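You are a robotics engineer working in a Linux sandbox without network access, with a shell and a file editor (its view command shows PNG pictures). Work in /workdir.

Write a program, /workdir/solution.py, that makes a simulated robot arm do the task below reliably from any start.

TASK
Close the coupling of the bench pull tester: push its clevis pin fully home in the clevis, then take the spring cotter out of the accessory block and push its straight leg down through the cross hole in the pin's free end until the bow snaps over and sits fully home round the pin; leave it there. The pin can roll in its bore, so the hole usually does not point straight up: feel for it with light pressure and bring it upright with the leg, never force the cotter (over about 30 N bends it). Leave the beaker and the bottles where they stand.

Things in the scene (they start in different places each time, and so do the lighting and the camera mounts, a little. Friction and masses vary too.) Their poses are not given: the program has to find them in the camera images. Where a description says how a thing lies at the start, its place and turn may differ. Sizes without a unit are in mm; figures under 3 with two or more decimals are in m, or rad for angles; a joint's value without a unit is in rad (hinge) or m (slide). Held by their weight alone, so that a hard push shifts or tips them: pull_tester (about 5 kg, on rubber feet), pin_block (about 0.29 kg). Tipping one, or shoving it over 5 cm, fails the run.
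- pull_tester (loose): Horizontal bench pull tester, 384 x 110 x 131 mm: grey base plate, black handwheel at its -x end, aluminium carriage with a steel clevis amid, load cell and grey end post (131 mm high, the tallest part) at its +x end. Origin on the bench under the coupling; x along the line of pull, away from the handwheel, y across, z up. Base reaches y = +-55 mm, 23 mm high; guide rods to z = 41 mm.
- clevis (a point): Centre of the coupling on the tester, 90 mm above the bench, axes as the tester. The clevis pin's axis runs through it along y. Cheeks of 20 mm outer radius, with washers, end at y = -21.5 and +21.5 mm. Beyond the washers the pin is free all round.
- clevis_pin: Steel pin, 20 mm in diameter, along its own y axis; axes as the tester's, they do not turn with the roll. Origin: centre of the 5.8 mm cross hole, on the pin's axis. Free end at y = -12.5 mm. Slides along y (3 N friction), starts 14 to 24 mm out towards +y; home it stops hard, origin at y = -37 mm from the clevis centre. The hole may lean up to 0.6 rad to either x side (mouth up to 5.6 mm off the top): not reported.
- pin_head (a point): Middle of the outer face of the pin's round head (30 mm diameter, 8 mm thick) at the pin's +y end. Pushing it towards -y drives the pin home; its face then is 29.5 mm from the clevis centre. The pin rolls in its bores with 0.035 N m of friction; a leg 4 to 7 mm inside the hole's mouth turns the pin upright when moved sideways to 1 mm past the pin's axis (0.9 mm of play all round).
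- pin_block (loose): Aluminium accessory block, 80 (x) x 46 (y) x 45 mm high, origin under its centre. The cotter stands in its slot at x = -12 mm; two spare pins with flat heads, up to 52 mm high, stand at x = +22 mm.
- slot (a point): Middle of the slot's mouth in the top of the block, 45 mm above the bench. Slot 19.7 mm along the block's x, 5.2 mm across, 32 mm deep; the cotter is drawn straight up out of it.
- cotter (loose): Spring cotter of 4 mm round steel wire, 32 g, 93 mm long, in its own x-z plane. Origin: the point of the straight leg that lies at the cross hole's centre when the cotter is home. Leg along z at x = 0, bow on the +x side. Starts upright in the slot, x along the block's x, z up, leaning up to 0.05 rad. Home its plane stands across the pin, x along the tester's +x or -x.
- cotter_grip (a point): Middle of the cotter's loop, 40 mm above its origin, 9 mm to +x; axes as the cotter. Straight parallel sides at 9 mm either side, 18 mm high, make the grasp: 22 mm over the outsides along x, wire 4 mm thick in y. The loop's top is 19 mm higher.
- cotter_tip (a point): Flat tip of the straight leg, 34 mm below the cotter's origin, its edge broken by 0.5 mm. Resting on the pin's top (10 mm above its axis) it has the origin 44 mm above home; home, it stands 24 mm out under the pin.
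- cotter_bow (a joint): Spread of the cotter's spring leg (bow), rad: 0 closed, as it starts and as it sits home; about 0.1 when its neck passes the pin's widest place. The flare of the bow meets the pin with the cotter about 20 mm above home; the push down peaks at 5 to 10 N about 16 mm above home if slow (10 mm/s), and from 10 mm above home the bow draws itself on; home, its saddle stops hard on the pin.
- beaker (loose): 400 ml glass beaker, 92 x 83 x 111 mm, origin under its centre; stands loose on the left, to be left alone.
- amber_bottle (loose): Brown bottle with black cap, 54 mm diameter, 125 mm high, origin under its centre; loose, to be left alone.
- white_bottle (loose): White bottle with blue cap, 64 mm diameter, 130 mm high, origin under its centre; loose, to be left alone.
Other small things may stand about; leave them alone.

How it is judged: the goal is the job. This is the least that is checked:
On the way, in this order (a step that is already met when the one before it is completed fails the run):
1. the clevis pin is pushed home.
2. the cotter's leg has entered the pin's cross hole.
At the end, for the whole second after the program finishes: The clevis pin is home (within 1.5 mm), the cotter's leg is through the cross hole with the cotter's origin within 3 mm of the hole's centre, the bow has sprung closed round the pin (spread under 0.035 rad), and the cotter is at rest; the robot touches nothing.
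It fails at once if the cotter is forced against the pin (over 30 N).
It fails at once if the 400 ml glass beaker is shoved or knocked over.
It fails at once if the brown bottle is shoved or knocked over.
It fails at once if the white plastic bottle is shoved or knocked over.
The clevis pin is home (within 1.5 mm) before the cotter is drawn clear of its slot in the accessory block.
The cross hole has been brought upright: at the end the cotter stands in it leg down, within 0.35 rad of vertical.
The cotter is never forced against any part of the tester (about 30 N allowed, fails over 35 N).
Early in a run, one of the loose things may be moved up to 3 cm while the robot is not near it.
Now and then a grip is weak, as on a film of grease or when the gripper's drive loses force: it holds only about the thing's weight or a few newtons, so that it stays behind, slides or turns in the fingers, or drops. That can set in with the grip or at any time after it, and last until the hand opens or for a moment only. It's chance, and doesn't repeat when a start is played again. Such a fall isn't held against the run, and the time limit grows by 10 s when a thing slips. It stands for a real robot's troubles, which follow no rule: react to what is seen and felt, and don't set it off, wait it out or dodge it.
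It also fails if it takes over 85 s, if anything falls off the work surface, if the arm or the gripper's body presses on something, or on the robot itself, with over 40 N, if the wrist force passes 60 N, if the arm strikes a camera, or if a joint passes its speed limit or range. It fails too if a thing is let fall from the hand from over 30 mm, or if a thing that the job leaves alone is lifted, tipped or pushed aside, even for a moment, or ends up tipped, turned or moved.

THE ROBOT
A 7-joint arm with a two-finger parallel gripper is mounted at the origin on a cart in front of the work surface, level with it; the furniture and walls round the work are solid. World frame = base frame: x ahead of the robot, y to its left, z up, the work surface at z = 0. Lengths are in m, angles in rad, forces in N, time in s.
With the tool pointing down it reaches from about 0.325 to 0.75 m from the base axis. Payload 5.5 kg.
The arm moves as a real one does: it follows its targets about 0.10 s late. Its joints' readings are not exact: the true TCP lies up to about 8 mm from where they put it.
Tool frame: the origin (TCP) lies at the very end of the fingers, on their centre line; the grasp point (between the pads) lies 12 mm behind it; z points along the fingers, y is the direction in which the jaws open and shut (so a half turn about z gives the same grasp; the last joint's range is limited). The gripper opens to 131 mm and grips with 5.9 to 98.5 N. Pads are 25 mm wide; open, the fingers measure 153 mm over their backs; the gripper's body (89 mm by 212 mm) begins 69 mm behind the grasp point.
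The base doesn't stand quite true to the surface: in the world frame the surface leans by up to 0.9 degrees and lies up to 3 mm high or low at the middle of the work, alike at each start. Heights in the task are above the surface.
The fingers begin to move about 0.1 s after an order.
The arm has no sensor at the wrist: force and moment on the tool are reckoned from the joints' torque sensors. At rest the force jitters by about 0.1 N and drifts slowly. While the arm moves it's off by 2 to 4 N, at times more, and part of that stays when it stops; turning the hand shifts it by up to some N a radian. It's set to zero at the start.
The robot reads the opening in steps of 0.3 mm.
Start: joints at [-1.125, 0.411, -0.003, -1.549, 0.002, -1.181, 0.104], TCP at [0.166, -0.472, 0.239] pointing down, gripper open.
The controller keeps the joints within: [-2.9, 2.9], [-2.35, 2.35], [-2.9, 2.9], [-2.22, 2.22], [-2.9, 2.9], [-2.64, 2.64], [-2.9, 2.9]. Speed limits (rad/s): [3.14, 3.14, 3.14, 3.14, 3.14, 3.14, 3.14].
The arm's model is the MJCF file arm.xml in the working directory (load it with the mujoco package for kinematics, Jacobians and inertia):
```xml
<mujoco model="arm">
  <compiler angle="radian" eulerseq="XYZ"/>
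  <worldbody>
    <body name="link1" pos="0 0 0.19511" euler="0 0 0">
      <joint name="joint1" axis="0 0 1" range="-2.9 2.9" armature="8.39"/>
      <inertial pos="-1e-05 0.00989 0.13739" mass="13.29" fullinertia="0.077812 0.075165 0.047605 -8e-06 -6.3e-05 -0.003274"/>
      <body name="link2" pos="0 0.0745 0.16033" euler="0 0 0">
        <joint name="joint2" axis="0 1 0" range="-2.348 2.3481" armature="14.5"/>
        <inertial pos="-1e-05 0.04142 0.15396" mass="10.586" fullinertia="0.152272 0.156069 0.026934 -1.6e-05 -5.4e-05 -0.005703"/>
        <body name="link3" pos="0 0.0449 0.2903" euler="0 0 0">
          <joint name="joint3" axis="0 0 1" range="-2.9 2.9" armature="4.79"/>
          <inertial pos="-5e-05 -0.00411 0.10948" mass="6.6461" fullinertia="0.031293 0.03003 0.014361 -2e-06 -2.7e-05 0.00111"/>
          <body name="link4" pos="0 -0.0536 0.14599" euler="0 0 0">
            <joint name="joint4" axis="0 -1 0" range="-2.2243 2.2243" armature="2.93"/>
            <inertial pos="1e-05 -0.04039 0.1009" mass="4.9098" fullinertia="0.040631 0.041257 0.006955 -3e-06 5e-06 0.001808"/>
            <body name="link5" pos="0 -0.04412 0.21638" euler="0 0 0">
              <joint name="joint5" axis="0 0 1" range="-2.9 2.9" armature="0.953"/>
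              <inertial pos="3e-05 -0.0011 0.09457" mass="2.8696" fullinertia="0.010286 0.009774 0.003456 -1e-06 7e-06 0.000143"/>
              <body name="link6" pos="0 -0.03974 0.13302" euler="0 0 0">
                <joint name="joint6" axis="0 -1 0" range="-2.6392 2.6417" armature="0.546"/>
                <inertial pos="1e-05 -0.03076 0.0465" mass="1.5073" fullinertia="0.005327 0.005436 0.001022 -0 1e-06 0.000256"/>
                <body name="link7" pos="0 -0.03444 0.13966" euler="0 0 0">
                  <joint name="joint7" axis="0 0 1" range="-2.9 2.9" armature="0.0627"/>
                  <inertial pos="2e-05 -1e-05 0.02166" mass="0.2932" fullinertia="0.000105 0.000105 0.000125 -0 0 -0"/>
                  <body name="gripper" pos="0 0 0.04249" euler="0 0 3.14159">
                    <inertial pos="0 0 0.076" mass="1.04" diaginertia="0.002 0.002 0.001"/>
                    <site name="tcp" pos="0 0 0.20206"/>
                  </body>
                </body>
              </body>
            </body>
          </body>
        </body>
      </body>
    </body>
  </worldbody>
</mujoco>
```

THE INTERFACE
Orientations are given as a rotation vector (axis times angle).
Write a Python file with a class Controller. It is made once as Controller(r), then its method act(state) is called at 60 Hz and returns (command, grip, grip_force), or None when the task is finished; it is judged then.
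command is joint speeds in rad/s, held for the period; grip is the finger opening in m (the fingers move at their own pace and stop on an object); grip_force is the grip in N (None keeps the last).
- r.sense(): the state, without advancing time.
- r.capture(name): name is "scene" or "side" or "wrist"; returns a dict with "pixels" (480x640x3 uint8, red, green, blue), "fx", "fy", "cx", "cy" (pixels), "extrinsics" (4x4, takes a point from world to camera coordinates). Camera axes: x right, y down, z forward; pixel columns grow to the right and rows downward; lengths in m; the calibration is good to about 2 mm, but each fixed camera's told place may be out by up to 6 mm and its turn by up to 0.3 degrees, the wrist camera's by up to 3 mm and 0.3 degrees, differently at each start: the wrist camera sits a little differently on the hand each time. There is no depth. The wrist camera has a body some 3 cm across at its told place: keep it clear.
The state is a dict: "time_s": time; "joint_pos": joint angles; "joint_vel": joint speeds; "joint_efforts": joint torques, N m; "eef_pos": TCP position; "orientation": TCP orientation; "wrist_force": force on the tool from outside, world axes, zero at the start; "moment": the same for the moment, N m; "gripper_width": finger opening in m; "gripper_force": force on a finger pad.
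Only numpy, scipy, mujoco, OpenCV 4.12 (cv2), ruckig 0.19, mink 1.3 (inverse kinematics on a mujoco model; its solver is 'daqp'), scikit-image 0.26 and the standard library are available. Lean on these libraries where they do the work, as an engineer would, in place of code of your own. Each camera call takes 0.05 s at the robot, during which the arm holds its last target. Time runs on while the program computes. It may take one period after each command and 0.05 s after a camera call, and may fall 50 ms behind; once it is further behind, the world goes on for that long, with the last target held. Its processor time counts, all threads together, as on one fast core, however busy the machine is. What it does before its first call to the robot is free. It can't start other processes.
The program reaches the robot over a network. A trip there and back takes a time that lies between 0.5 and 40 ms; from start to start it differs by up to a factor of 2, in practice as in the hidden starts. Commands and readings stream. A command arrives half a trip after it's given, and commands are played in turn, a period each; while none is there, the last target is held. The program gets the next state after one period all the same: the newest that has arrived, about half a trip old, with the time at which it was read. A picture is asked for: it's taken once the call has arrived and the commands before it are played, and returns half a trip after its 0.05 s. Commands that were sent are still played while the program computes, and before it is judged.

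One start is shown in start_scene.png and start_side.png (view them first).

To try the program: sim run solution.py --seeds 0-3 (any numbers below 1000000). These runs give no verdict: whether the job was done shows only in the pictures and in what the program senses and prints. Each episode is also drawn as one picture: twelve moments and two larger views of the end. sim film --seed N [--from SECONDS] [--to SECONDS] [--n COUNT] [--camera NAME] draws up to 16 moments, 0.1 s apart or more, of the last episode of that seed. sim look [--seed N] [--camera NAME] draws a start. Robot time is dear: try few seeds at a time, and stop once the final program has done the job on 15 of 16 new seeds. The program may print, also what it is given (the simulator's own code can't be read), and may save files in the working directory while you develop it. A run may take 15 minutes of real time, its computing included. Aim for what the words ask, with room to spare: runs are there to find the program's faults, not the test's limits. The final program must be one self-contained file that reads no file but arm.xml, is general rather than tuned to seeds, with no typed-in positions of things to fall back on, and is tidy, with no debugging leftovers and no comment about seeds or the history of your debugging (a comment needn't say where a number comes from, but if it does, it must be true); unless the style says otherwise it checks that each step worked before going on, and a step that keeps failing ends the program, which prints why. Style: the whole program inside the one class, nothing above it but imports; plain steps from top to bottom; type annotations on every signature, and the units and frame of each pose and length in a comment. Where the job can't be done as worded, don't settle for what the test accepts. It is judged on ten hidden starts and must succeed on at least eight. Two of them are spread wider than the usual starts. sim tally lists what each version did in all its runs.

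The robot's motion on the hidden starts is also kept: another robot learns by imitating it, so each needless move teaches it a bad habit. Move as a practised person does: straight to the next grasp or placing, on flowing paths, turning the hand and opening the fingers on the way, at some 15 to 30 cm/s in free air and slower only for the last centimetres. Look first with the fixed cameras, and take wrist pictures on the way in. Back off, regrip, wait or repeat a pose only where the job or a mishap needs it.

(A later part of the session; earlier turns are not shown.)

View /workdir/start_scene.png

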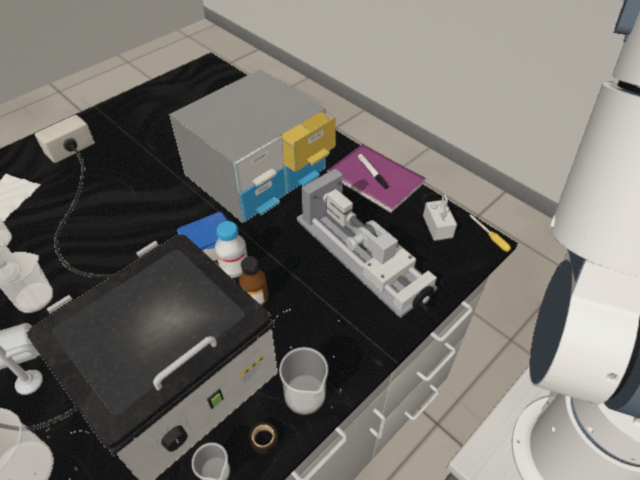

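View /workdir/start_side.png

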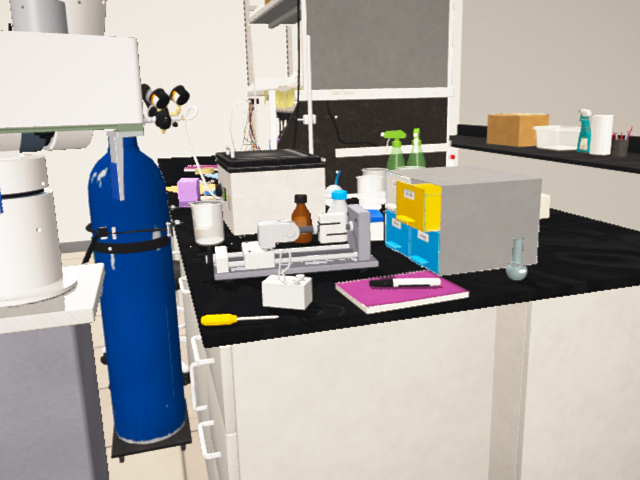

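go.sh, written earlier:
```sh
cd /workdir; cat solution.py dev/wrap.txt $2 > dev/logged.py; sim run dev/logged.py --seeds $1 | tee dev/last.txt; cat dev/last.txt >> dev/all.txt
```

```bash
cd /workdir; cat -n solution.py | sed -n 1,520p
```

```bash
cd /workdir; cat -n solution.py | sed -n '521,$p'
```

```bash
cd /workdir; cat dev/wrap.txt; cat dev/go.sh; cat dev/brief.py; sim tally
```

```text
     1	import itertools
     2	from collections import deque
     3	from collections.abc import Generator, Sequence
     4	from types import SimpleNamespace
     5	from typing import Any
     6	
     7	import cv2
     8	import mink
     9	import mujoco
    10	import numpy as np
    11	import ruckig
    12	from scipy.spatial.transform import Rotation
    13	
    14	
    15	class Controller:
    16	    """Pushes the clevis pin home and secures it with the spring cotter.
    17	
    18	    Lengths are in m and angles in rad unless a comment says mm. A pose is a 4x4
    19	    matrix from a thing's own frame to the world unless a comment says otherwise.
    20	    The steps are generators: each yield is one control period.
    21	    """
    22	
    23	    Step = Generator[None, None, Any]
    24	    View = dict[str, Any]
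    25	
    26	    class Failure(Exception):
    27	        """A step cannot be completed."""
    28	
    29	    class Slip(Exception):
    30	        """The grip has weakened or the cotter has moved in the fingers."""
    31	
    32	    DT = 1 / 60  # s, control period
    33	    LAG = 7  # periods from a command to the reading that shows it
    34	    START = (-1.125, 0.411, -0.003, -1.549, 0.002, -1.181, 0.104)  # rad, first joint target
    35	    STICK = np.array([1.2, 2.5, 1.8, 2.1, 1.7, 1.5, 1.1]) / 1000  # rad, lead that frees a joint from its friction
    36	    # Tool axes in a thing's frame: fingers down, jaws along x, wrist camera on the -y side.
    37	    DOWN = np.array([[0.0, -1.0, 0.0], [-1.0, 0.0, 0.0], [0.0, 0.0, -1.0]])
    38	    PAD_X = -0.0035  # m, tool frame: middle of the pads as the wrist camera sees it
    39	    HOLE = np.array([0.0, -0.037, 0.090])  # m, tester frame: centre of the cross hole, pin home
    40	    TIP = np.array([0.0, 0.0, -0.034])  # m, cotter frame: tip of the straight leg
    41	    SEAT = np.array([-0.0205, 0.0, 0.047])  # m, block frame: origin of the cotter, upright in its slot
    42	    GRASP = np.array([0.009, 0.0, 0.028])  # m, cotter frame: fingertips when the loop is held
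    43	
    44	    # Solids in mm, each in its thing's frame: (kind, tone, a, b, radius). A box has the
    45	    # corners a and b and edges rounded by the radius; a cylinder or capsule runs from a to b.
    46	    # The tone is 1 for light, -1 for dark like the bench, 0 for a part that only hides others.
    47	    TESTER = [
    48	        ("box", 1, (-164.8, -55, 8), (185.5, 55, 23), 3.8),  # base
    49	        ("box", 1, (141.5, -50, 20), (169.1, 50, 131), 3.6),  # end post
    50	        ("box", 1, (-159, -50, 20), (-134.4, 50, 54.3), 2.6),  # bearing block
    51	        ("box", 1, (-100.8, -49, 24), (-39.3, 49, 58.9), 1.7),  # carriage
    52	        ("box", 1, (-66.7, -19, 58), (-32.8, 19, 111), 1),  # clevis body
    53	        ("box", 1, (-34, -19, 70), (0, -8.8, 110), 0),  # cheeks
    54	        ("box", 1, (-34, 8.8, 70), (0, 19, 110), 0),
    55	        ("cylinder", 1, (0, -19, 90), (0, -8.8, 90), 20),
    56	        ("cylinder", 1, (0, 8.8, 90), (0, 19, 90), 20),
    57	        ("cylinder", -1, (0, -6.8, 90), (0, 6.8, 90), 18.6),  # eye
    58	        ("cylinder", -1, (10, 0, 90), (140, 0, 90), 7.5),  # pull rod
    59	        ("cylinder", 1, (52.6, 0, 90), (60, 0, 90), 11.3),  # lock nuts
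    60	        ("cylinder", 0, (127, 0, 90), (142, 0, 90), 11.3),
    61	        ("box", 1, (66.3, -12.8, 59), (124.4, 12.8, 121.3), 3),  # load cell
    62	        ("cylinder", -1, (-140, 0, 34.5), (145, 0, 34.5), 6),  # lead screw
    63	        ("cylinder", 1, (-140, -35.6, 35), (145, -35.6, 35), 6),  # guide rods
    64	        ("cylinder", 1, (-140, 35.6, 35), (145, 35.6, 35), 6),
    65	        ("cylinder", 0, (-199, 0, 40), (-160, 0, 40), 30),  # handwheel
    66	        ("cylinder", 0, (0, -49.5, 90), (0, 21.5, 90), 10),  # room of the sliding pin
    67	        ("cylinder", 0, (0, 21.5, 90), (0, 53.5, 90), 15),
    68	        *[("cylinder", -1, (x, y, 58), (x, y, 62), 3.8) for x in (-50, -90) for y in (-40, 40)],  # bolts
    69	    ]
    70	    BLOCK = [("box", 1, (-40, -23, 0), (40, 23, 45), 0.5), ("capsule", 0, (-12, 0, 50), (-8, 0, 95), 12)]
    71	    # Centre line (x, z) of the cotter's wire in mm, from the top of the leg to the bow's flare.
    72	    WIRE = [(0, 47.6), (1.1, 53.2), (4.5, 56.4), (9, 57.7), (13.5, 56.4), (16.5, 53.3), (17.9, 47.3),
    73	            (17.7, 26.1), (5.2, 12), (11.8, 4.9), (11.8, -4.8), (7.1, -10.3), (14.4, -19.8)]
    74	
    75	    def __init__(self, r: Any) -> None:
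    76	        self.robot = r
    77	        model = mujoco.MjModel.from_xml_path("arm.xml")
    78	        self.arm = mink.Configuration(model, np.array(self.START))
    79	        self.reach = mink.FrameTask("tcp", "site", position_cost=1.0, orientation_cost=0.5)
    80	        self.posture = mink.PostureTask(model, cost=[0, 0, 0.003, 0, 0, 0, 0])
    81	        self.posture.set_target(np.zeros(7))
    82	        self.planner = ruckig.Ruckig(6, self.DT)
    83	        self.plan, self.planned = ruckig.InputParameter(6), ruckig.OutputParameter(6)
    84	        self.plan.synchronization = ruckig.Synchronization.Phase
    85	        self.plan.max_acceleration = [1.0] * 3 + [4.0] * 3
    86	        self.plan.max_jerk = [8.0] * 3 + [30.0] * 3
    87	        self.halt(self.arm.get_transform_frame_to_world("tcp", "site").as_matrix())
    88	        self.sent = deque([self.target] * 20, maxlen=20)  # recent TCP targets
    89	        self.forces = deque(maxlen=8)  # N, world: recent wrist forces
    90	        self.precise = False  # whether the arm's friction is being made up for
    91	        self.trim = np.zeros(3)  # m, world: integrated tracking error, added to the target
    92	        self.sense, self.lead = np.zeros(7), np.zeros(7)  # each joint's last direction (-1 to 1) and lead in rad
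    93	        self.opening, self.squeeze = 0.131, 60.0  # m, N
    94	        self.width = None  # m, opening read on the firmly held loop; None with nothing held
    95	        self.slipped = self.watching = False  # the grip has given way; that is to interrupt the motion
    96	        self.tester_shape = self.shape(self.TESTER, 3.0)
    97	        self.block_shape = self.shape(self.BLOCK, 2.0)
    98	        wire = [(x, 0, z) for x, z in self.WIRE]
    99	        self.cotter_shape = self.shape(
   100	            [("cylinder", 1, (0, 0, -34), wire[0], 2)]
   101	            + [("capsule", 1, a, b, 2) for a, b in itertools.pairwise(wire)], 1.5)
   102	        self.lean, self.hole = None, self.HOLE  # tester frame: the cross hole's lean to +x once seen, its centre
   103	        self.held = np.eye(4)  # cotter frame to tool frame
   104	        self.misses = 0  # grips with which the leg has not found the hole
   105	        self.steps = self.job()
   106	
   107	    def act(self, state: dict[str, Any]) -> tuple[np.ndarray, float, float] | None:
   108	        """Advances the job by one period and steers the joints to its TCP target."""
   109	        self.state = state
   110	        self.forces.append(np.array(state["wrist_force"]))
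   111	        if self.width is not None:
   112	            self.slipped |= state["gripper_force"] < self.squeeze / 2 or abs(state["gripper_width"] - self.width) > 0.0008
   113	        try:
   114	            next(self.steps)
   115	        except StopIteration:
   116	            return None
   117	        except self.Failure as failure:
   118	            print(f"Stopped: {failure}")
   119	            return None
   120	        return self.steer(), self.opening, self.squeeze
   121	
   122	    # ---------------------------------------------------------------- the job
   123	
   124	    def job(self) -> Step:
   125	        """The steps in order."""
   126	        self.survey()
   127	        yield from self.push_pin()
   128	        for _ in range(5):
   129	            try:
   130	                if self.width is None:
   131	                    yield from self.reach_cotter()
   132	                    yield from self.draw_cotter()
   133	                yield from self.enter_hole()
   134	                break
   135	            except self.Slip:
   136	                yield from self.recover()
   137	        else:
   138	            raise self.Failure("the cotter keeps slipping in the fingers")
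   139	        yield from self.seat_cotter()
   140	
   141	    def survey(self) -> None:
   142	        """Finds the tester and the block anywhere within reach, with the scene camera."""
   143	        wrist = self.robot.capture("wrist")
   144	        self.mount = wrist["extrinsics"] @ self.tcp()  # tool frame to wrist camera
   145	        scene, side = self.look("scene"), self.look("side")
   146	        middle = self.pose((0.54, 0.0, 0.0))  # middle of the arm's reach
   147	        rough = self.search([scene], self.tester_shape, middle, (0.21, 0.33, 0.8), 0.015, 0.1, 0.016)[0]
   148	        self.tester, match = self.refind(scene, self.tester_shape, rough, 0.024, 0.12)
   149	        if match < 0.4:
   150	            raise self.Failure("the tester is not in the scene camera's picture")
   151	
   152	        bench = float(np.percentile(scene["log"][::8, ::8], 20))
   153	        for part in range(len(self.TESTER)):  # paint the tester out
   154	            points = self.apply(self.tester, self.tester_shape.point[self.tester_shape.part == part])
   155	            cv2.fillConvexPoly(scene["log"], cv2.convexHull(self.project(scene, points).astype(np.int32)), bench)
   156	        candidates = []
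   157	        for y in (-0.2, 0.2):
   158	            for spot in self.search([scene, side], self.block_shape, self.pose((0.54, y, 0.0)),
   159	                                    (0.24, 0.2, 1.2), 0.01, 0.6, 0.010, 3):
   160	                pose, match = self.refind(scene, self.block_shape, self.pose(spot[:3, 3]), 0.02, 1.5)
   161	                candidates.append((match + self.refind(side, self.block_shape, pose, 0.032, 0.0)[1], pose))
   162	        match, self.block = max(candidates, key=lambda candidate: candidate[0])
   163	        if match < 0.8:
   164	            raise self.Failure("the accessory block is not in the fixed cameras' pictures")
   165	
   166	    def push_pin(self) -> Step:
   167	        """Pushes the head with the shut fingers; the hand leans over the tester, away from the bottles."""
   168	        def hand(y: float, z: float) -> np.ndarray:  # fingertips at y and z in the tester's frame
   169	            return self.tester @ self.pose((0.0, y + self.PAD_X, z), (0.25, 0.0, 0.0)) @ self.pose(turn=self.DOWN)
   170	
   171	        self.opening = 0.0
   172	        behind = False  # whether the fingers stand behind the pin's head
   173	        for _ in range(4):
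   174	            if not behind:
   175	                yield from self.move(hand(0.066, 0.150), 0.30)
   176	                self.find_tester(self.look())
   177	                if (yield from self.move(hand(0.078, 0.115), 0.15, blend=0.012, guard=12.0)) or (
   178	                        yield from self.move(hand(0.078, 0.090), 0.10, blend=0.005, guard=12.0)):
   179	                    continue
   180	            stopped = (yield from self.move(hand(0.050, 0.090), 0.05, onward=0.012, guard=12.0)) or (
   181	                yield from self.move(hand(0.037, 0.090), 0.012, guard=7.0))
   182	            view = self.look()
   183	            self.find_tester(view)
   184	            x, y, _ = self.apply(np.linalg.inv(self.tester), view["tool"][:3, 3])
   185	            if self.find_hole(view, 0.006) > 0.6:
   186	                home = self.hole[1] - self.HOLE[1] < 0.0002
   187	            else:
   188	                home = stopped and abs(x) < 0.012 and y < 0.046
   189	            behind = not stopped and abs(x) < 0.02 and y > 0.038
   190	            if home or not behind:
   191	                yield from self.move(self.shifted(self.tester[:3, 1] * 0.005), 0.08, blend=0.003)
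   192	                yield from self.move(self.shifted((0.0, 0.0, 0.075)), 0.25, blend=0.035)
   193	            if home:
   194	                return
   195	        raise self.Failure("the pin does not go home")
   196	
   197	    def reach_cotter(self) -> Step:
   198	        """Brings the open fingers down round the cotter's loop."""
   199	        self.opening = 0.060
   200	        for _ in range(3):
   201	            yield from self.move(self.over_slot(0.060), 0.30)
   202	            view = self.look()
   203	            self.find_block(view)
   204	            if not self.in_slot(view):
   205	                raise self.Failure("the cotter is neither in the fingers nor in its slot")
   206	            aimed = self.block
   207	            if (yield from self.move(self.over_slot(0.0), 0.13, guard=12.0)):
   208	                continue
   209	            view = self.look()
   210	            self.find_block(view)
   211	            if np.linalg.norm(self.block[:3, 3] - aimed[:3, 3]) < 0.005:
   212	                self.held = np.linalg.inv(view["tool"]) @ self.block @ self.pose(self.SEAT)
   213	                return
   214	        raise self.Failure("the fingers do not get down round the cotter's loop")
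   215	
   216	    def draw_cotter(self) -> Step:
   217	        """Grips the loop, which sets the cotter upright, draws it out and measures how it is held."""
   218	        grasp = self.target
   219	        for _ in range(3):
   220	            yield from self.grip()
   221	            self.watching = True
   222	            try:
   223	                yield from self.move(self.over_slot(0.040), 0.15, onward=0.15)
   224	                break
   225	            except self.Slip:
   226	                if self.target[2, 3] - grasp[2, 3] > 0.022:
   227	                    raise
   228	                self.watching = False  # the leg is still in the slot: set it down and grip anew
   229	                self.halt(self.target)
   230	                yield from self.move(grasp, 0.08, guard=8.0)
   231	                yield from self.release(0.0)
   232	        else:
   233	            raise self.Failure("the cotter stays behind in its slot")
   234	        yield from self.move(self.over_slot(0.100, 0.012), 0.20)  # here the leg shows against the dark bench
   235	        view = self.look()
   236	        if self.measure_held(view) < 0.6 or self.has_moved(view):
   237	            raise self.Slip
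   238	
   239	    def enter_hole(self) -> Step:
   240	        """Feels for the hole's mouth with the leg, rolls the pin upright with it and passes it through."""
   241	        # Offsets in x and y (mm, tester axes), tried in turn: round the mouth as seen, or else across the pin.
   242	        near = ((0, 0), (0, 0), (1.3, 0), (-1.3, 0), (0, 1.3), (0, -1.3), (0, 0))
   243	        across = ((0, 0), (1.8, 0), (-1.8, 0), (3.6, 0), (-3.6, 0), (5.4, 0), (-5.4, 0))
   244	        for attempt in range(len(near)):
   245	            self.watching = True
   246	            for _ in range(3):  # look from above the mouth, and again if the tester has been moved
< truncated lines 247-276 >
...0.004)
   277	        self.misses += 1
   278	        if self.misses > 1:
   279	            raise self.Failure("the leg does not find the cross hole")
   280	        raise self.Slip  # the cotter may have shifted unseen
   281	
   282	    def seat_cotter(self) -> Step:
   283	        """Pushes until the bow has snapped over and its saddle stops on the pin, lets go and checks."""
   284	        side = 0.0006  # the bow draws the leg to this side of the hole
   285	        for _ in range(4):
   286	            self.watching, felt_home = True, False
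   287	            try:
   288	                if not (yield from self.move(self.carry(side, 0.0, -0.029), 0.009, onward=0.006, guard=19.0)):
   289	                    stopped = yield from self.move(self.carry(side, 0.0, -0.039), 0.006, guard=8.0)
   290	                    felt_home = stopped and abs(self.tip()[2] - self.TIP[2]) < 0.003
   291	            except self.Slip:
   292	                self.halt(self.target)
   293	            yield from self.release(0.016 - self.tip()[2])
   294	            view = self.look()
   295	            self.find_tester(view)
   296	            home = self.find_standing(view, [0.0], 0.0)[1]
   297	            cotter, raised = self.find_standing(view, np.arange(0.016, 0.023, 0.002), 0.0 if felt_home else 0.6)
   298	            if home > 4.0 and home * (1.3 if felt_home else 1.0) > raised:
   299	                return
   300	            if raised < 4.0:
   301	                raise self.Failure("the cotter is not seen in the cross hole")
   302	            yield from self.move(cotter @ self.pose(self.GRASP + (0.0, self.PAD_X, 0.0), self.DOWN), 0.10, guard=8.0)
   303	            yield from self.grip()
   304	            self.held = np.linalg.inv(self.tcp()) @ cotter
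   305	        raise self.Failure("the cotter does not go home on the pin")
   306	
   307	    def recover(self) -> Step:
   308	        """Inspects a cotter that has slipped, above the block; unless it is still well held, puts it back."""
   309	        self.watching = False
   310	        for _ in range(4):
   311	            self.precise = False
   312	            inspect = self.over_slot(0.105, 0.012)
   313	            rise = inspect[2, 3] - self.target[2, 3]
   314	            if rise > 0.012:
   315	                yield from self.move(self.shifted((0.0, 0.0, rise)), 0.12, blend=0.008)
   316	            if self.state["gripper_width"] > 0.002:
   317	                yield from self.move(inspect, 0.20)
   318	            if self.state["gripper_width"] < 0.002:  # the fingers are empty
   319	                self.width = None
   320	                return
   321	            view = self.look()
   322	            self.find_block(view)
   323	            self.width, self.slipped = self.state["gripper_width"], False
   324	            if self.relocate_held(view) < 0.6:
   325	                continue
   326	            yield
   327	            askew = Rotation.from_matrix(self.DOWN.T @ self.held[:3, :3]).magnitude()
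   328	            slid = abs(self.apply(self.held, self.GRASP)[2])
   329	            if not self.slipped and not self.misses and askew < 0.12 and slid < 0.006:
   330	                return
   331	            if (yield from self.put_back()):
   332	                return
   333	        raise self.Failure("the cotter has slipped and does not go back into its slot")
   334	
   335	    def put_back(self) -> Step:
   336	        """Stands the held cotter in its slot and lets go; returns False if it does not go in."""
   337	        def hand(height: float, slant: float) -> np.ndarray:
   338	            """The cotter upright, `height` above its seat and a further `slant` up the camera's line of sight."""
   339	            upright = self.block @ self.pose(self.SEAT + (0.0, 0.0, height)) @ np.linalg.inv(self.held)
   340	            sight = upright[:3, :3] @ (np.linalg.inv(self.mount)[:3, 3] - self.apply(self.held, self.TIP))
   341	            return self.pose(slant * sight / sight[2]) @ upright
   342	
   343	        # The tip's bearing is known better than its distance, so it enters along the line of sight.
   344	        yield from self.move(hand(0.032, 0.016), 0.12)
   345	        view = self.look()
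   346	        self.find_block(view)
   347	        if self.has_moved(view) and self.relocate_held(view) < 0.6:
   348	            return False
   349	        self.precise = True
   350	        stuck = ((yield from self.move(hand(0.032, -0.004), 0.014, blend=0.0005, guard=5.0))
   351	                 or (yield from self.move(hand(0.016, -0.002), 0.016, onward=0.015, guard=5.0))
   352	                 or (yield from self.move(hand(0.005, -0.002), 0.020, guard=5.0)))
   353	        self.precise = False
   354	        if stuck and (np.linalg.inv(self.block) @ self.tcp() @ self.held)[2, 3] > self.SEAT[2] + 0.010:
   355	            return False
   356	        yield from self.release(0.030)
   357	        return True
   358	
   359	    def grip(self) -> Step:
   360	        """Shuts the fingers on the loop and checks its width and the pads' force; grips anew if they are off."""
   361	        for _ in range(3):
   362	            self.opening = 0.0
   363	            deadline = self.state["time_s"] + 0.7
   364	            widths, firm = deque([1.0], maxlen=3), False
   365	            while not firm and self.state["time_s"] < deadline:
   366	                yield
   367	                widths.append(self.state["gripper_width"])
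   368	                firm = np.ptp(widths) < 0.0004 and self.state["gripper_force"] > 0.8 * self.squeeze
   369	            if firm and 0.018 < widths[-1] < 0.024:
   370	                self.width, self.slipped = widths[-1], False
   371	                return
   372	            yield from self.release(0.0)
   373	        raise self.Failure("the fingers get no firm hold of the cotter's loop")
   374	
   375	    def release(self, rise: float) -> Step:
   376	        """Opens the fingers and rises straight up."""
   377	        self.width, self.watching, self.opening = None, False, 0.060
   378	        deadline = self.state["time_s"] + 1.0
   379	        while self.state["time_s"] < deadline and self.state["gripper_width"] < 0.028:
   380	            yield
   381	        yield from self.move(self.shifted((0.0, 0.0, rise)), 0.20)
   382	
   383	    def over_slot(self, height: float, aside: float = 0.0) -> np.ndarray:
   384	        """TCP pose above the grasp of the cotter in its slot, and aside along the block's y."""
   385	        return self.block @ self.pose(self.SEAT + self.GRASP + (0.0, self.PAD_X + aside, height), self.DOWN)
   386	
   387	    def mouth(self) -> float:
   388	        """How far the middle of the hole's mouth lies off the pin's top, along the tester's x."""
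   389	        return 0.0096 * np.sin(self.lean or 0.0)
   390	
   391	    def carry(self, x: float, y: float, z: float) -> np.ndarray:
   392	        """TCP pose that holds the cotter upright, its tip at x, y, z from the hole's centre (tester axes)."""
   393	        return self.tester @ self.pose(self.hole + (x, y, z) - self.TIP) @ np.linalg.inv(self.held)
   394	
   395	    def tip(self) -> np.ndarray:
   396	        """Where the held cotter's tip is, from the hole's centre (tester axes)."""
   397	        return self.apply(np.linalg.inv(self.tester) @ self.tcp() @ self.held, self.TIP) - self.hole
   398	
   399	    # ---------------------------------------------------------------- motion
   400	
   401	    def move(self, goal: np.ndarray, speed: float, blend: float = 0.0, onward: float = 0.0,
   402	             guard: float = np.inf) -> Step:
   403	        """Moves the TCP to a pose at `speed` m/s, arriving at `onward` m/s or handing over within `blend` of it.
   404	
   405	        Stops and returns True if the force against the motion grows by `guard` N.
   406	        """
   407	        way = goal[:3, 3] - self.target[:3, 3]
   408	        way /= np.linalg.norm(way) + 1e-9
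   409	        heading = np.sign(way) * (0, 0, 1) if np.abs(way).argmax() == 2 else way  # a descent or lift ends plumb
   410	        tare = np.mean(self.forces, axis=0)
   411	        self.plan.target_position = self.coordinates(goal)
   412	        self.plan.target_velocity = [*(min(onward, 0.99 * speed * np.abs(way).max()) * heading), 0.0, 0.0, 0.0]
   413	        self.plan.max_velocity = [*(speed * np.maximum(np.abs(way), 0.4)), 1.3, 1.3, 1.3]
   414	        while True:
   415	            result = self.planner.update(self.plan, self.planned)
   416	            self.planned.pass_to_input(self.plan)
   417	            now = self.planned.new_position
   418	            self.target = self.pose(now[:3], Rotation.from_euler("ZXY", now[3:]).as_matrix() @ self.DOWN)
   419	            yield
   420	            if self.watching and self.slipped:
   421	                raise self.Slip
   422	            if (tare - np.mean(list(self.forces)[-3:], axis=0)) @ way > guard:
   423	                self.halt(self.sent[2 - self.LAG])
   424	                yield
   425	                return True
   426	            if result != ruckig.Result.Working or np.linalg.norm(goal[:3, 3] - now[:3]) < blend:
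   427	                return False
   428	
   429	    def halt(self, pose: np.ndarray) -> None:
   430	        """Makes a TCP pose the target, at rest."""
   431	        self.target = pose
   432	        self.plan.current_position = self.coordinates(pose)
   433	        self.plan.current_velocity = self.plan.current_acceleration = [0.0] * 6
   434	
   435	    def steer(self) -> np.ndarray:
   436	        """Joint speeds that take the arm to the TCP target within one period.
   437	
   438	        In precise moves the tracking error is integrated out, and a joint that reverses
   439	        is led across its friction; the lead fades as the arm's own servo takes over.
   440	        """
   441	        self.sent.append(self.target)
   442	        if self.precise and np.linalg.norm(self.target[:3, 3] - self.sent[-12][:3, 3]) < 0.004:
   443	            error = self.sent[-1 - self.LAG][:3, 3] - self.state["eef_pos"]
   444	            self.trim = np.clip(self.trim + 2.5 * self.DT * error, -0.002, 0.002)
   445	        self.reach.set_target(mink.SE3.from_matrix(self.pose(self.trim) @ self.target))
   446	        speeds = mink.solve_ik(self.arm, [self.reach, self.posture], self.DT, "daqp", 1e-8)
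   447	        speeds /= max(1.0, np.abs(speeds).max() / 2.2)
   448	        self.arm.integrate_inplace(speeds, self.DT)
   449	        sense = np.clip(self.sense + speeds * self.DT / 0.0003, -1, 1)
   450	        change = self.precise * self.STICK * (sense - self.sense) - self.lead * self.DT / 0.28
   451	        self.sense, self.lead = sense, self.lead + change
   452	        return speeds + change / self.DT
   453	
   454	    def shifted(self, way: Sequence[float]) -> np.ndarray:
   455	        """The TCP target moved by a world vector."""
   456	        return self.pose(way) @ self.target
   457	
   458	    def tcp(self) -> np.ndarray:
   459	        """The TCP pose as last read."""
   460	        return self.pose(self.state["eef_pos"], self.state["orientation"])
   461	
   462	    def coordinates(self, pose: np.ndarray) -> np.ndarray:
   463	        """A TCP pose as its place and the yaw and two tilts from pointing down."""
   464	        return np.r_[pose[:3, 3], Rotation.from_matrix(pose[:3, :3] @ self.DOWN.T).as_euler("ZXY")]
   465	
   466	    @staticmethod
   467	    def pose(place: Sequence[float] = (0, 0, 0), turn: Sequence[float] | np.ndarray = (0, 0, 0)) -> np.ndarray:
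   468	        """A pose from a place and a rotation vector or matrix."""
   469	        turn = np.asarray(turn, float)
   470	        result = np.eye(4)
   471	        result[:3, :3] = turn if turn.ndim == 2 else cv2.Rodrigues(turn)[0]
   472	        result[:3, 3] = place
   473	        return result
   474	
   475	    @staticmethod
   476	    def apply(pose: np.ndarray, points: np.ndarray) -> np.ndarray:
   477	        """Points carried through a pose."""
   478	        return points @ pose[:3, :3].T + pose[:3, 3]
   479	
   480	    # ---------------------------------------------------------------- finding things
   481	
   482	    def look(self, camera: str = "wrist") -> View:
   483	        """Takes a picture. Its darkest colour channel tells bare metal from the bench and coloured things."""
   484	        view = dict(self.robot.capture(camera))
   485	        view["gray"] = view["pixels"].min(axis=2).astype(np.float32)
   486	        view["log"] = np.log(cv2.GaussianBlur(view["gray"], (0, 0), 1.2) + 25)
   487	        view["log"] -= view["log"].mean()
   488	        view["free"] = np.zeros(view["gray"].shape, np.float32)
   489	        view["free"][4:-4, 4:-4] = 1
   490	        if camera == "wrist":
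   491	            view["tool"] = np.linalg.inv(view["extrinsics"]) @ self.mount
   492	            gap = self.state["gripper_width"] / 2
   493	            for side in (-1, 1):  # outline of a finger, tool frame
   494	                finger = np.array([(x, side * y, z) for x in (-0.018, 0.014) for y, z in (
   495	                    (gap + 0.001, 0.003), (gap + 0.012, 0.003), (gap + 0.022, -0.075), (gap + 0.001, -0.075))])
   496	                pixels = self.project(view, self.apply(view["tool"], finger))
   497	                cv2.fillConvexPoly(view["free"], cv2.convexHull(pixels.astype(np.int32)), 0)
   498	            red, _, blue = view["pixels"].astype(np.float32).transpose(2, 0, 1)
   499	            view["free"][cv2.dilate((blue > 1.25 * red + 15).astype(np.uint8), np.ones((5, 5))) > 0] = 0  # the pads
   500	            view["free"][350:] = 0  # rows filled by the gripper's body
   501	            view["log"] *= view["free"]
   502	        return view
   503	
   504	    def find_tester(self, view: View) -> None:
   505	        """Updates the tester's pose from a wrist picture."""
   506	        self.tester, match = self.refind(view, self.tester_shape, self.tester, 0.044, 0.12)
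   507	        if match < 0.4:
   508	            raise self.Failure("the tester is not in the wrist camera's picture")
   509	
   510	    def find_block(self, view: View) -> None:
   511	        """Updates the block's pose from a wrist picture."""
   512	        self.block, match = self.refind(view, self.block_shape, self.block, 0.044, 0.3)
   513	        if match < 0.4:
   514	            raise self.Failure("the accessory block is not in the wrist camera's picture")
   515	
   516	    def in_slot(self, view: View) -> bool:
   517	        """Whether the cotter stands in the block's slot, at any lean."""
   518	        turns = [self.span(0.04, 0.02), np.arange(-0.08, 0.2, 0.03), [0]]
   519	        return self.vary(view, self.block @ self.pose(self.SEAT), turns, [self.span(0.003, 0.001), [0], [0]],
   520	                         self.block[2, 3] + 0.045, self.TIP)[1] > 5.5
```

```text
   521	
   522	    def find_hole(self, view: View, slide: float) -> float:
   523	        """Updates the hole's lean and centre if its mouth shows as a darker disc; returns how clearly (0 to 1).
   524	
   525	        The pin may stand out of home by up to `slide`.
   526	        """
   527	        leans, outs = self.span(0.8, 0.016), np.arange(-0.0013, slide, 0.0002)
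   528	        lean, out, around = np.meshgrid(leans, outs, np.arange(32) * np.pi / 16, indexing="ij", sparse=True)
   529	
   530	        def ring(radius: float) -> np.ndarray:  # pixels of a circle drawn on the pin round the mouth
   531	            angle = lean + np.arcsin(radius * np.cos(around) / 0.010)
   532	            points = np.broadcast_arrays(0.010 * np.sin(angle), out + radius * np.sin(around), 0.010 * np.cos(angle))
   533	            return self.project(view, self.apply(self.tester, self.HOLE + np.stack(points, -1).reshape(-1, 32, 3)))
   534	
   535	        gray = cv2.GaussianBlur(view["pixels"].astype(np.float32).mean(axis=2), (0, 0), 0.6)
   536	        step = self.sample(gray, ring(0.0033)) - self.sample(gray, ring(0.0025))
   537	        score = np.tanh(step / 5).mean(axis=1).reshape(len(leans), len(outs))
   538	        i, j = np.unravel_index(cv2.GaussianBlur(score, (0, 0), 1.3).argmax(), score.shape)
   539	        if score[i, j] > 0.45:
   540	            self.lean, self.hole = leans[i], self.HOLE + (0.0, outs[j], 0.0)
   541	        return score[i, j]
   542	
   543	    def vary(self, view: View, cotter: np.ndarray, turns: list[Sequence[float]], shifts: list[Sequence[float]],
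   544	             floor: float = -np.inf, pivot: Sequence[float] = (0.009, 0.0, 0.038)) -> tuple[np.ndarray, float]:
   545	        """The best of a cotter pose's variations, and its score.
   546	
   547	        `turns` about the pivot (by default between the pads) and `shifts` list the values to
   548	        try about and along the cotter's x, y and z.
   549	        """
   550	        poses = [cotter @ self.pose(pivot, Rotation.from_euler("XYZ", turn).as_matrix()) @ self.pose(-np.array(pivot))
   551	                 for turn in itertools.product(*turns)]
   552	        return self.trace(view, self.cotter_shape, poses, np.array(list(itertools.product(*shifts))), floor)
   553	
   554	    def measure_held(self, view: View) -> float:
   555	        """Measures how the newly gripped cotter sits between the pads; returns the match."""
   556	        cotter, _ = self.vary(view, view["tool"] @ self.held, [self.span(0.08, 0.02), (-0.04, -0.02, 0.0, 0.02), [0]],
   557	                              [self.span(0.004, 0.0005), self.span(0.003, 0.00075), [0]])
   558	        cotter, match = self.fit(view, self.cotter_shape, cotter, (0.001, 0.001, 0.0004, 0.02, 0.03, 0.02), (3, 2, 2), True)
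   559	        self.held = np.linalg.inv(view["tool"]) @ cotter
   560	        return match
   561	
   562	    def has_moved(self, view: View, entered: bool = False) -> bool:
   563	        """Whether the cotter is seen to have slid or turned in the fingers.
   564	
   565	        Once the leg has `entered` the pin, only what stands above the pin counts.
   566	        """
   567	        cotter = view["tool"] @ self.held
   568	        floor = self.apply(self.tester, self.hole)[2] + 0.010 if entered else -np.inf
   569	        across = self.span(0.0003, 0.0003)
   570	        _, same = self.vary(view, cotter, [self.span(0.015, 0.015), [0], [0]], [across, [0], self.span(0.002, 0.001)], floor)
   571	        _, slid = self.vary(view, cotter, [self.span(0.21, 0.015), [0], [0]], [across, [0], self.span(0.024, 0.0015)], floor)
   572	        _, turned = self.vary(view, cotter, [(-0.04, 0.0, 0.04), (-0.04, 0.0, 0.04), (-0.33, 0.33)],
   573	                              [self.span(0.0012, 0.0006), self.span(0.002, 0.001), [0]], floor)
   574	        self.dbg = (same, slid, turned)
   575	        return same < 5.0 or max(slid, turned) > (1.3 if entered else 1.12) * same
   576	
   577	    def relocate_held(self, view: View) -> float:
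   578	        """Finds the cotter anywhere between the pads, loop first and then the leg; returns the match."""
   579	        upright = self.pose((0.009, 0.0, 0.038))
   580	        cotter = view["tool"] @ self.pose(turn=self.DOWN.T) @ self.pose(-self.GRASP - (0.0, self.PAD_X, 0.0))
   581	        twist = np.arccos(np.clip((self.state["gripper_width"] - 0.003) / 0.018, 0, 1))  # narrows the loop
   582	        twists = np.unique(np.outer((-1, 1), np.clip(twist + self.span(0.2, 0.1), 0, 1.6)))
   583	        found = []
   584	        for twist in twists:
   585	            start = cotter @ upright @ self.pose(turn=(0, 0, twist)) @ np.linalg.inv(upright)
   586	            found.append(self.vary(view, start, [self.span(0.3, 0.075), [0], [0]],
   587	                                   [self.span(0.004, 0.001), self.span(0.007, 0.001), self.span(0.021, 0.007)]))
   588	        best = (0.0, cotter)
   589	        for cotter, _ in sorted(found, key=lambda candidate: -candidate[1])[:3]:
   590	            cotter, _ = self.vary(view, cotter, [self.span(0.12, 0.02), self.span(0.06, 0.03), [0]],
   591	                                  [self.span(0.0006, 0.0006), self.span(0.001, 0.001), [0]])
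   592	            cotter, match = self.fit(view, self.cotter_shape, cotter, (0.003, 0.005, 0.01, 0.1, 0.05, 0.2), (5, 4, 3, 2, 2), True)
   593	            best = max(best, (match, cotter), key=lambda candidate: candidate[0])
   594	        self.held = np.linalg.inv(view["tool"]) @ best[1]
   595	        return best[0]
   596	
   597	    def find_standing(self, view: View, heights: Sequence[float], twist: float) -> tuple[np.ndarray, float]:
   598	        """Pose and score of the cotter standing in the cross hole at one of the heights above home."""
   599	        centre = self.tester @ self.pose(self.hole)
   600	        play = self.span(0.0005, 0.0005)
   601	        return self.vary(view, centre, [self.span(0.125, 0.025), self.span(0.28, 0.035), self.span(twist, 0.3)],
   602	                         [play, play, heights], centre[2, 3] + 0.010, (0.0, 0.0, 0.0))
   603	
   604	    @staticmethod
   605	    def span(limit: float, step: float) -> np.ndarray:
   606	        """Values from -limit to limit, about `step` apart."""
   607	        return np.linspace(-limit, limit, 2 * round(limit / step) + 1)
   608	
   609	    # ---------------------------------------------------------------- matching solids to pictures
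   610	
   611	    @staticmethod
   612	    def shape(parts: list[tuple], spacing: float) -> SimpleNamespace:
   613	        """Makes a ray-casting model of solids and samples the curves that can form their outline.
   614	
   615	        A sample holds a point, the curve's direction, the normals of the two faces that meet
   616	        there (zero along a round side), the radius that rounds it off, and its solid's number.
   617	        """
   618	        xml, rows = "", []
   619	        for part, (kind, _, a, b, radius) in enumerate(parts):
   620	            a, b, radius, step = np.array(a) / 1000, np.array(b) / 1000, radius / 1000, spacing / 1000
   621	            if kind == "box":
   622	                centre, half = (a + b) / 2, (b - a) / 2
   623	                xml += '<geom type="box" pos="{} {} {}" size="{} {} {}"/>'.format(*centre, *(half - radius / 4))
   624	                for axis, s, t in itertools.product(range(3), (-1, 1), (-1, 1)):
   625	                    along, first, second = np.roll(np.eye(3), -axis, axis=0) * [[1], [s], [t]]
   626	                    for u in np.linspace(-1, 1, int(2 * half[axis] / step) + 3)[1:-1]:
   627	                        point = centre + (u * along + first + second) * (half - radius)
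   628	                        rows.append([*point, *along, *first, *second, radius, part])
   629	                continue
   630	            xml += '<geom type="{}" fromto="{} {} {} {} {} {}" size="{}"/>'.format(kind, *a, *b, radius)
   631	            length = np.linalg.norm(b - a)
   632	            along = (b - a) / length
   633	            for u, s in itertools.product(np.linspace(0, 1, int(length / step) + 3)[1:-1], (-1, 1)):
   634	                rows.append([*(a + u * (b - a)), *(s * along), *np.zeros(6), radius, part])
   635	            if kind == "cylinder":
   636	                across = np.linalg.svd(along[None])[2][1:]
   637	                angles = np.linspace(0, 2 * np.pi, max(16, int(2 * np.pi * radius / step)), endpoint=False)
   638	                for angle, (end, s) in itertools.product(angles, ((a, -1), (b, 1))):
   639	                    outward = np.array([np.cos(angle), np.sin(angle)]) @ across
   640	                    rows.append([*(end + radius * outward), *np.cross(along, outward), *(s * along), *outward, 0, part])
   641	        model = mujoco.MjModel.from_xml_string(f"<mujoco><worldbody>{xml}</worldbody></mujoco>")
   642	        data = mujoco.MjData(model)
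   643	        mujoco.mj_forward(model, data)
   644	        table = np.array(rows)
   645	        return SimpleNamespace(
   646	            model=model, data=data, spacing=spacing / 1000, point=table[:, :3], along=table[:, 3:6], first=table[:, 6:9],
   647	            second=table[:, 9:12], radius=table[:, 12:13], part=table[:, 13].astype(int),
   648	            tone=np.array([part[1] for part in parts] + [-1]))
   649	
   650	    @staticmethod
   651	    def cast(shape: SimpleNamespace, eye: np.ndarray, points: np.ndarray) -> tuple[np.ndarray, np.ndarray]:
   652	        """The solid (-1 for none) and the place hit by each ray from the eye to a point, shape's frame."""
   653	        rays = points - eye
   654	        rays /= np.linalg.norm(rays, axis=1, keepdims=True)
   655	        part, distance = np.zeros(len(rays), np.int32), np.zeros(len(rays))
   656	        mujoco.mj_multiRay(shape.model, shape.data, eye, rays.ravel(), None, 1, -1,
   657	                           part, distance, None, len(rays), 10.0)
   658	        return part, eye + rays * distance[:, None]
   659	
   660	    def project(self, view: View, points: np.ndarray) -> np.ndarray:
   661	        """Pixels (column, row) of world points."""
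   662	        seen = self.apply(view["extrinsics"], points)
   663	        return seen[..., :2] / seen[..., 2:] * (view["fx"], view["fy"]) + (view["cx"], view["cy"])
   664	
   665	    @staticmethod
   666	    def sample(image: np.ndarray, pixels: np.ndarray) -> np.ndarray:
   667	        """An image's values at a 2D array of pixels; zero outside it."""
   668	        return cv2.remap(image, pixels.astype(np.float32), None, cv2.INTER_LINEAR)
   669	
   670	    def refind(self, view: View, shape: SimpleNamespace, guess: np.ndarray, span: float,
   671	               turn: float) -> tuple[np.ndarray, float]:
   672	        """Pose and match of a thing standing on the bench within `span` and `turn` of a guess."""
   673	        size = np.ptp(shape.point[:, 0])
   674	        if "tool" not in view:
   675	            rough = self.search([view], shape, guess, (span, span, turn), 0.004, 0.013 / size, 0.004 + size / 60)[0]
   676	            return self.fit(view, shape, rough, (0.01, 0.01, 0.002, 0.003, 0.003, 0.2), (4, 3, 2))
   677	
   678	        def refined(rough: np.ndarray) -> tuple[np.ndarray, float]:
   679	            return self.fit(view, shape, rough, (0.01, 0.01, 0.005, 0.006, 0.006, 0.1), (9, 5, 3, 2))
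   680	
   681	        found = refined(guess)
   682	        if found[1] < 0.8:
   683	            rough = self.search([view], shape, guess, (span, span, turn), 0.004, 0.013 / size, 0.006)[0]
   684	            for x in (0.0, -0.008, 0.008, -0.016, 0.016):  # a long thing's place along its length shows least
   685	                found = max(found, refined(rough @ self.pose((x, 0.0, 0.0))), key=lambda candidate: candidate[1])
   686	                if found[1] > 0.72:
   687	                    break
   688	        return found
   689	
   690	    def search(self, views: list[View], shape: SimpleNamespace, guess: np.ndarray, spans: tuple[float, float, float],
   691	               step: float, turn_step: float, cell: float, count: int = 1) -> list[np.ndarray]:
   692	        """Slides and turns a shape on the bench; returns the poses where its tones fit the pictures best.
   693	
   694	        The spans are in world x, y and yaw; the tones are sampled `cell` apart.
   695	        """
   696	        shifts = np.stack(np.meshgrid(*(self.span(s, step) for s in spans[:2]), 0), -1).reshape(-1, 3)
   697	        turns = self.span(spans[2], turn_step)
   698	        scores = np.zeros((len(turns), len(shifts)))
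   699	        for view in views:
   700	            camera = [[view["fx"], 0, view["cx"]], [0, view["fy"], view["cy"]], [0, 0, 1]] @ view["extrinsics"][:3]
   701	            moved = (shifts @ camera[:, :3].T).astype(np.float32)
   702	            for i, turn in enumerate(turns):
   703	                pose = guess @ self.pose(turn=(0, 0, turn))
   704	                points, tones = self.tones(view, shape, pose, cell)
   705	                seen = self.apply(camera @ pose, points).astype(np.float32)
   706	                column, row, depth = (moved[:, k:k + 1] + seen[:, k] for k in range(3))
   707	                values = cv2.remap(view["log"], column / depth, row / depth, cv2.INTER_NEAREST)
   708	                scores[i] += values @ tones / np.sqrt(values.var(axis=1) + 0.05)
   709	        poses = []
   710	        for _ in range(count):
   711	            i, j = np.unravel_index(scores.argmax(), scores.shape)
   712	            poses.append(self.pose(shifts[j]) @ guess @ self.pose(turn=(0, 0, turns[i])))
   713	            scores[:, np.linalg.norm(shifts - shifts[j], axis=1) < 0.05] = -np.inf
   714	        return poses
   715	
   716	    def tones(self, view: View, shape: SimpleNamespace, pose: np.ndarray, cell: float) -> tuple[np.ndarray, np.ndarray]:
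   717	        """Points (shape's frame) seen on a shape and in a band round it, with their normalised tones."""
   718	        frame = np.linalg.inv(view["extrinsics"] @ pose)  # camera frame to the shape's frame
   719	        seen = self.apply(view["extrinsics"] @ pose, shape.point)
   720	        depth = seen[:, 2].mean()
   721	        flat = seen[:, :2] / seen[:, 2:] * depth
   722	        x, y = np.meshgrid(*(np.arange(c.min() - 3 * cell, c.max() + 3 * cell, cell) for c in flat.T))
   723	        points = self.apply(frame, np.stack([x, y, np.full_like(x, depth)], -1).reshape(-1, 3))
   724	        part, hit = self.cast(shape, frame[:3, 3], points)
   725	        points[part >= 0] = hit[part >= 0]
   726	        near = cv2.dilate((part >= 0).reshape(x.shape).astype(np.uint8), np.ones((5, 5))).ravel() > 0
   727	        keep = near & (shape.tone[part] != 0)
   728	        tones = shape.tone[part[keep]].astype(np.float32)
   729	        return points[keep], (tones - tones.mean()) / tones.std() / len(tones)
   730	
   731	    def trace(self, view: View, shape: SimpleNamespace, poses: list[np.ndarray], shifts: np.ndarray,
   732	              floor: float = -np.inf) -> tuple[np.ndarray, float]:
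   733	        """Of all poses shifted along their own axes, the one whose outline runs best along edges, and its score.
   734	
   735	        Edges count by direction, however faint. Outline below the world height `floor` is left out.
   736	        """
   737	        if "grain" not in view:
   738	            smooth = cv2.GaussianBlur(view["gray"], (0, 0), 0.7)
   739	            dx, dy = cv2.Sobel(smooth, -1, 1, 0, scale=1 / 8), cv2.Sobel(smooth, -1, 0, 1, scale=1 / 8)
   740	            weight = view["free"] / (dx * dx + dy * dy + 4)
   741	            view["grain"] = cv2.merge([(dx * dx - dy * dy) * weight, 2 * dx * dy * weight])
   742	        best = (poses[0], 0.0)
   743	        for pose in poses:
   744	            points, _, along, _ = self.outline(view, shape, pose)
   745	            points, along = self.apply(pose, points), along @ pose[:3, :3].T
   746	            points, along = points[points[:, 2] > floor], along[points[:, 2] > floor]
   747	            if len(points) < 20:
   748	                continue
   749	            run = self.project(view, points + shape.spacing * along) - self.project(view, points)
   750	            length, angle = np.hypot(*run.T), 2 * np.arctan2(run[:, 1], run[:, 0])
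   751	            grain = self.sample(view["grain"], self.project(view, points + (shifts @ pose[:3, :3].T)[:, None]))
   752	            scores = -(grain[..., 0] @ (length * np.cos(angle)) + grain[..., 1] @ (length * np.sin(angle)))
   753	            scores /= np.sqrt(length.sum())
   754	            if scores.max() > best[1]:
   755	                best = (pose @ self.pose(shifts[scores.argmax()]), float(scores.max()))
   756	        return best
   757	
   758	    def outline(self, view: View, shape: SimpleNamespace, pose: np.ndarray) -> tuple[np.ndarray, ...]:
   759	        """Visible borders between light and dark: points, normals, directions (shape's frame), inner tones."""
   760	        eye = np.linalg.inv(view["extrinsics"] @ pose)[:3, 3]
   761	        sight = shape.point - eye
   762	        rim = (shape.first * sight).sum(axis=1) * (shape.second * sight).sum(axis=1) <= 0
   763	        normals = np.cross(shape.along[rim], sight[rim])
   764	        normals /= np.linalg.norm(normals, axis=1, keepdims=True)
   765	        normals[(normals * (shape.first + shape.second)[rim]).sum(axis=1) < 0] *= -1
   766	        points = shape.point[rim] + normals * shape.radius[rim]
   767	        inner, _ = self.cast(shape, eye, points - 0.0015 * normals)
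   768	        outer, hit = self.cast(shape, eye, points + 0.0015 * normals)
   769	        behind = np.linalg.norm(hit - eye, axis=1) > np.linalg.norm(points - eye, axis=1) - 0.001
   770	        keep = (inner == shape.part[rim]) & (shape.tone[inner] * shape.tone[outer] < 0) & ((outer < 0) | behind)
   771	        keep &= self.sample(view["free"], self.project(view, self.apply(pose, points))[None])[0] > 0.99
   772	        return points[keep], normals[keep], shape.along[rim][keep], shape.tone[inner[keep]]
   773	
   774	    def fit(self, view: View, shape: SimpleNamespace, guess: np.ndarray, spread: Sequence[float],
   775	            ranges: Sequence[int], faint: bool = False) -> tuple[np.ndarray, float]:
   776	        """Pulls a shape's outline onto the picture's edges; returns the pose and the share that matches.
   777	
   778	        `spread` is the guess's uncertainty along and about its own axes; `ranges` says how many
   779	        pixels each round looks to either side; `faint` also accepts weak edges of either sign.
   780	        """
   781	        change, prior = np.zeros(6), 1 / np.square(spread)
   782	
   783	        def pixels(change: np.ndarray, points: np.ndarray) -> np.ndarray:
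   784	            return self.project(view, self.apply(guess @ self.pose(change[:3], change[3:]), points))
   785	
   786	        for reach in ranges:
   787	            points, normals, _, tones = self.outline(view, shape, guess @ self.pose(change[:3], change[3:]))
   788	            if len(points) < 20:
   789	                return guess, 0.0
   790	            start = pixels(change, points)
   791	            across = pixels(change, points + 1e-4 * normals) - start
   792	            across /= np.linalg.norm(across, axis=1, keepdims=True)
   793	
   794	            offsets = np.arange(-reach - 1.5, reach + 1.6, 0.5)
   795	            profile = self.sample(view["gray"], start[:, None] + offsets[:, None] * across[:, None])
   796	            drop = (profile[:, :-4] - profile[:, 4:]) * tones[:, None]
   797	            drop = np.abs(drop) if faint else drop
   798	            contrast, offsets = drop / (profile[:, :-4] + profile[:, 4:] + 20), offsets[2:-2]
   799	            rows = np.arange(len(points))[:, None]
   800	            best = np.argmax((contrast * np.exp(-0.5 * (offsets / reach) ** 2))[:, 1:-1], axis=1)[:, None] + 1
   801	            trust = np.clip(contrast[rows, best][:, 0] / (0.04 if faint else 0.2), 0, 1) ** 2
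   802	            window = np.clip(best + np.arange(-4, 5), 0, len(offsets) - 1)
   803	            peak = np.maximum(drop[rows, window] - 0.5 * drop[rows, best], 0) + 1e-9
   804	            miss = -(peak * offsets[window]).sum(axis=1) / peak.sum(axis=1)
   805	
   806	            jacobian = np.stack([((pixels(change + 1e-5 * unit, points) - start) * across).sum(axis=1) / 1e-5
   807	                                 for unit in np.eye(6)], axis=1)
   808	            step = np.zeros(6)
   809	            for width in (reach, reach / 2, reach / 3, reach / 4):
   810	                weighted = jacobian.T * (0.3 * trust / (1 + ((miss + jacobian @ step) / width) ** 2) ** 2)
   811	                step = -np.linalg.solve(weighted @ jacobian + np.diag(prior), weighted @ miss + prior * change)
   812	            change = change + step
   813	        matched = (np.abs(miss + jacobian @ step) < 0.8) & (trust > 0.3)
   814	        ends = np.abs(normals[:, 0]) > 0.7  # edges that face along x count half, however few they are
   815	        match = np.mean([matched[group].mean() for group in (ends, ~ends) if group.any()])
   816	        return guess @ self.pose(change[:3], change[3:]), float(match)
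```

```text


import pickle, time, sys, traceback
np.set_printoptions(precision=2, suppress=True, linewidth=200)
class Controller(Controller):
    def __init__(s, r):
        super().__init__(r); s.L=[]; s.V=[]; s.where=''; s.tester=s.block=s.held=np.eye(4); s.nm=0
    def say(s,*a): print('%.2f'%s.state['time_s'],*a)
    def six(s,T): return np.r_[T[:3,3]*1000,Rotation.from_matrix(T[:3,:3]).as_rotvec()*100]
    def act(s, st):
        try: r=super().act(st)
        except Exception: traceback.print_exc(file=sys.stdout); r=None
        s.L.append(dict(st,target=s.target,trim=s.trim.copy(),where=s.where,tester=s.tester,held=s.held,nm=s.nm,opening=s.opening,q=s.arm.q,hole=s.hole))
        if r is None:
            fn='/workdir/data/run_%d.pkl'%(time.time()*1000%1e8); pickle.dump(dict(L=s.L,V=s.V,mount=s.mount),open(fn,'wb')); print('LOG',fn)
        return r
    def move(s,*a,**k):
        s.where=sys._getframe(1).f_code.co_name; s.nm+=1
        r=yield from super().move(*a,**k)
        if r: s.say('guard',s.where,k.get('guard'))
        return r
    def look(s,*a,**k):
        v=super().look(*a,**k); v['fits']=[]
        s.V.append(dict({n:v[n] for n in v if n not in('gray','log','free')},t=s.state['time_s'],state=s.state,where=sys._getframe(1).f_code.co_name,tester=s.tester,block=s.block,held=s.held)); return v
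    def refind(s,view,shape,*a):
        T,m=super().refind(view,shape,*a);n='tester' if shape is s.tester_shape else 'block'
        view['fits'].append((n,T,m))
        if 'tool' in view: s.say(n,'%.2f'%m,s.six(np.linalg.inv(getattr(s,n))@T))
        return T,m
    def measure_held(s,v):
        m=super().measure_held(v); s.say('cotter %.2f'%m,s.six(s.pose(turn=s.DOWN.T)@s.held@s.pose(s.TIP))); return m
    def find_hole(s,v,a):
        r=super().find_hole(v,a); o=s.hole[1]-s.HOLE[1]; s.say('hole lean %.3f out %.2f m %.2f'%(s.lean or 0,o*1000,r),'tcp',s.six(np.linalg.inv(s.tester)@v['tool'])[:3]); v['fits'].append(('hole',s.tester,(s.lean or 0,o))); return r
    def has_moved(s,v,**k):
        r=super().has_moved(v,**k); s.say('held','MOVED' if r else '',np.array(s.dbg)); v['fits'].append(('cotter',v['tool']@s.held,0)); return r
    def relocate_held(s,v):
        r=super().relocate_held(v); s.say('relocated %.2f'%r,s.six(s.pose(turn=s.DOWN.T)@s.held@s.pose(s.TIP))); v['fits'].append(('cotter',v['tool']@s.held,0)); return r
    def find_standing(s,v,*a):
        r=super().find_standing(v,*a); s.say('standing %.2f'%r[1],s.six(s.pose(-s.hole)@np.linalg.inv(s.tester)@r[0]))
        if len(a[0])==1 or a[1]: v['fits'].append(('cotter',r[0],0))
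        return r
    def recover(s):
        s.say('SLIP',s.state['gripper_force'],s.state['gripper_width']); yield from super().recover()
    def grip(s):
        s.say('grip'); yield from super().grip()
cd /workdir; cat solution.py dev/wrap.txt $2 > dev/logged.py; sim run dev/logged.py --seeds $1 | tee dev/last.txt; cat dev/last.txt >> dev/all.txt
from show import *
C=Controller
for k in ([int(a) for a in sys.argv[1:]] or logs()):
    L=load(k)['L'];H=[l for l in L if l['opening']==0 and l['where'] in('draw_cotter','enter_hole','seat_cotter') and l['gripper_width']<.025]
    H=H[12:]
    def tip(l): return (C.apply(np.linalg.inv(l['tester'])@C.pose(l['eef_pos'],l['orientation'])@l['held'],C.TIP)-l['hole'])*1000
    E=[l for l in L if l['where']=='enter_hole'];P=np.array([tip(l) for l in E]) if E else np.zeros((1,3));F=np.array([l['wrist_force'] for l in E])
    Tg=np.array([(C.apply(np.linalg.inv(l['tester'])@l['target']@l['held'],C.TIP)-l['hole'])*1000 for l in E]) if E else P
    m=(P[:,2]<10.5)&(P[:,2]>7)
    S=[l for l in L if l['where']=='seat_cotter']
    print(k,'T%.1f'%L[-1]['time_s'],'width',np.percentile([l['gripper_width']*1000 for l in H],[0,100]).round(1),'gf',np.percentile([l['gripper_force'] for l in H],[0,100]).round(0),'entry err',abs(P-Tg)[m].max(0)[:2].round(1) if m.any() else '','Fz range',np.ptp(F[m,2]).round(1) if m.any() else '','seat Fz',round(max([l['wrist_force'][2] for l in S]+[0]),1),'end',tip([l for l in S if l['opening']==0][-1]).round(1) if S else '')
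version 1, dev/probe0.py: 16 runs, on seeds 0-15; peak wrist force 1 N, highest fall 0 mm, largest shift of a thing to be left alone 0 mm
version 2, dev/probe1.py: 1 runs, on seeds 0; peak wrist force 2 N, highest fall 0 mm, largest shift of a thing to be left alone 0 mm
version 3, dev/probe2.py: 1 runs, on seeds 0; peak wrist force 19 N, highest fall 0 mm, largest shift of a thing to be left alone 4 mm
version 4, dev/logged.py: 3 runs, on seeds 0-2; peak wrist force 14 N, highest fall 0 mm, largest shift of a thing to be left alone 5 mm
version 5, dev/logged.py: 4 runs, on seeds 3-6; peak wrist force 14 N, highest fall 7 mm, largest shift of a thing to be left alone 8 mm
version 6, dev/logged.py: 6 runs, on seeds 7-12; peak wrist force 24 N, highest fall 6 mm, largest shift of a thing to be left alone 7 mm
version 7, dev/logged.py: 3 runs, on seeds 7,9-10; peak wrist force 14 N, highest fall 0 mm, largest shift of a thing to be left alone 5 mm
version 8, dev/logged.py: 1 runs, on seeds 9; peak wrist force 14 N, highest fall 2 mm, largest shift of a thing to be left alone 19 mm
version 9, dev/logged.py: 1 runs, on seeds 12; peak wrist force 13 N, highest fall 1 mm, largest shift of a thing to be left alone 15 mm
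version 10, dev/logged.py: 6 runs, on seeds 13-18; peak wrist force 14 N, highest fall 0 mm, largest shift of a thing to be left alone 11 mm
The program as it stands hasn't run.
```

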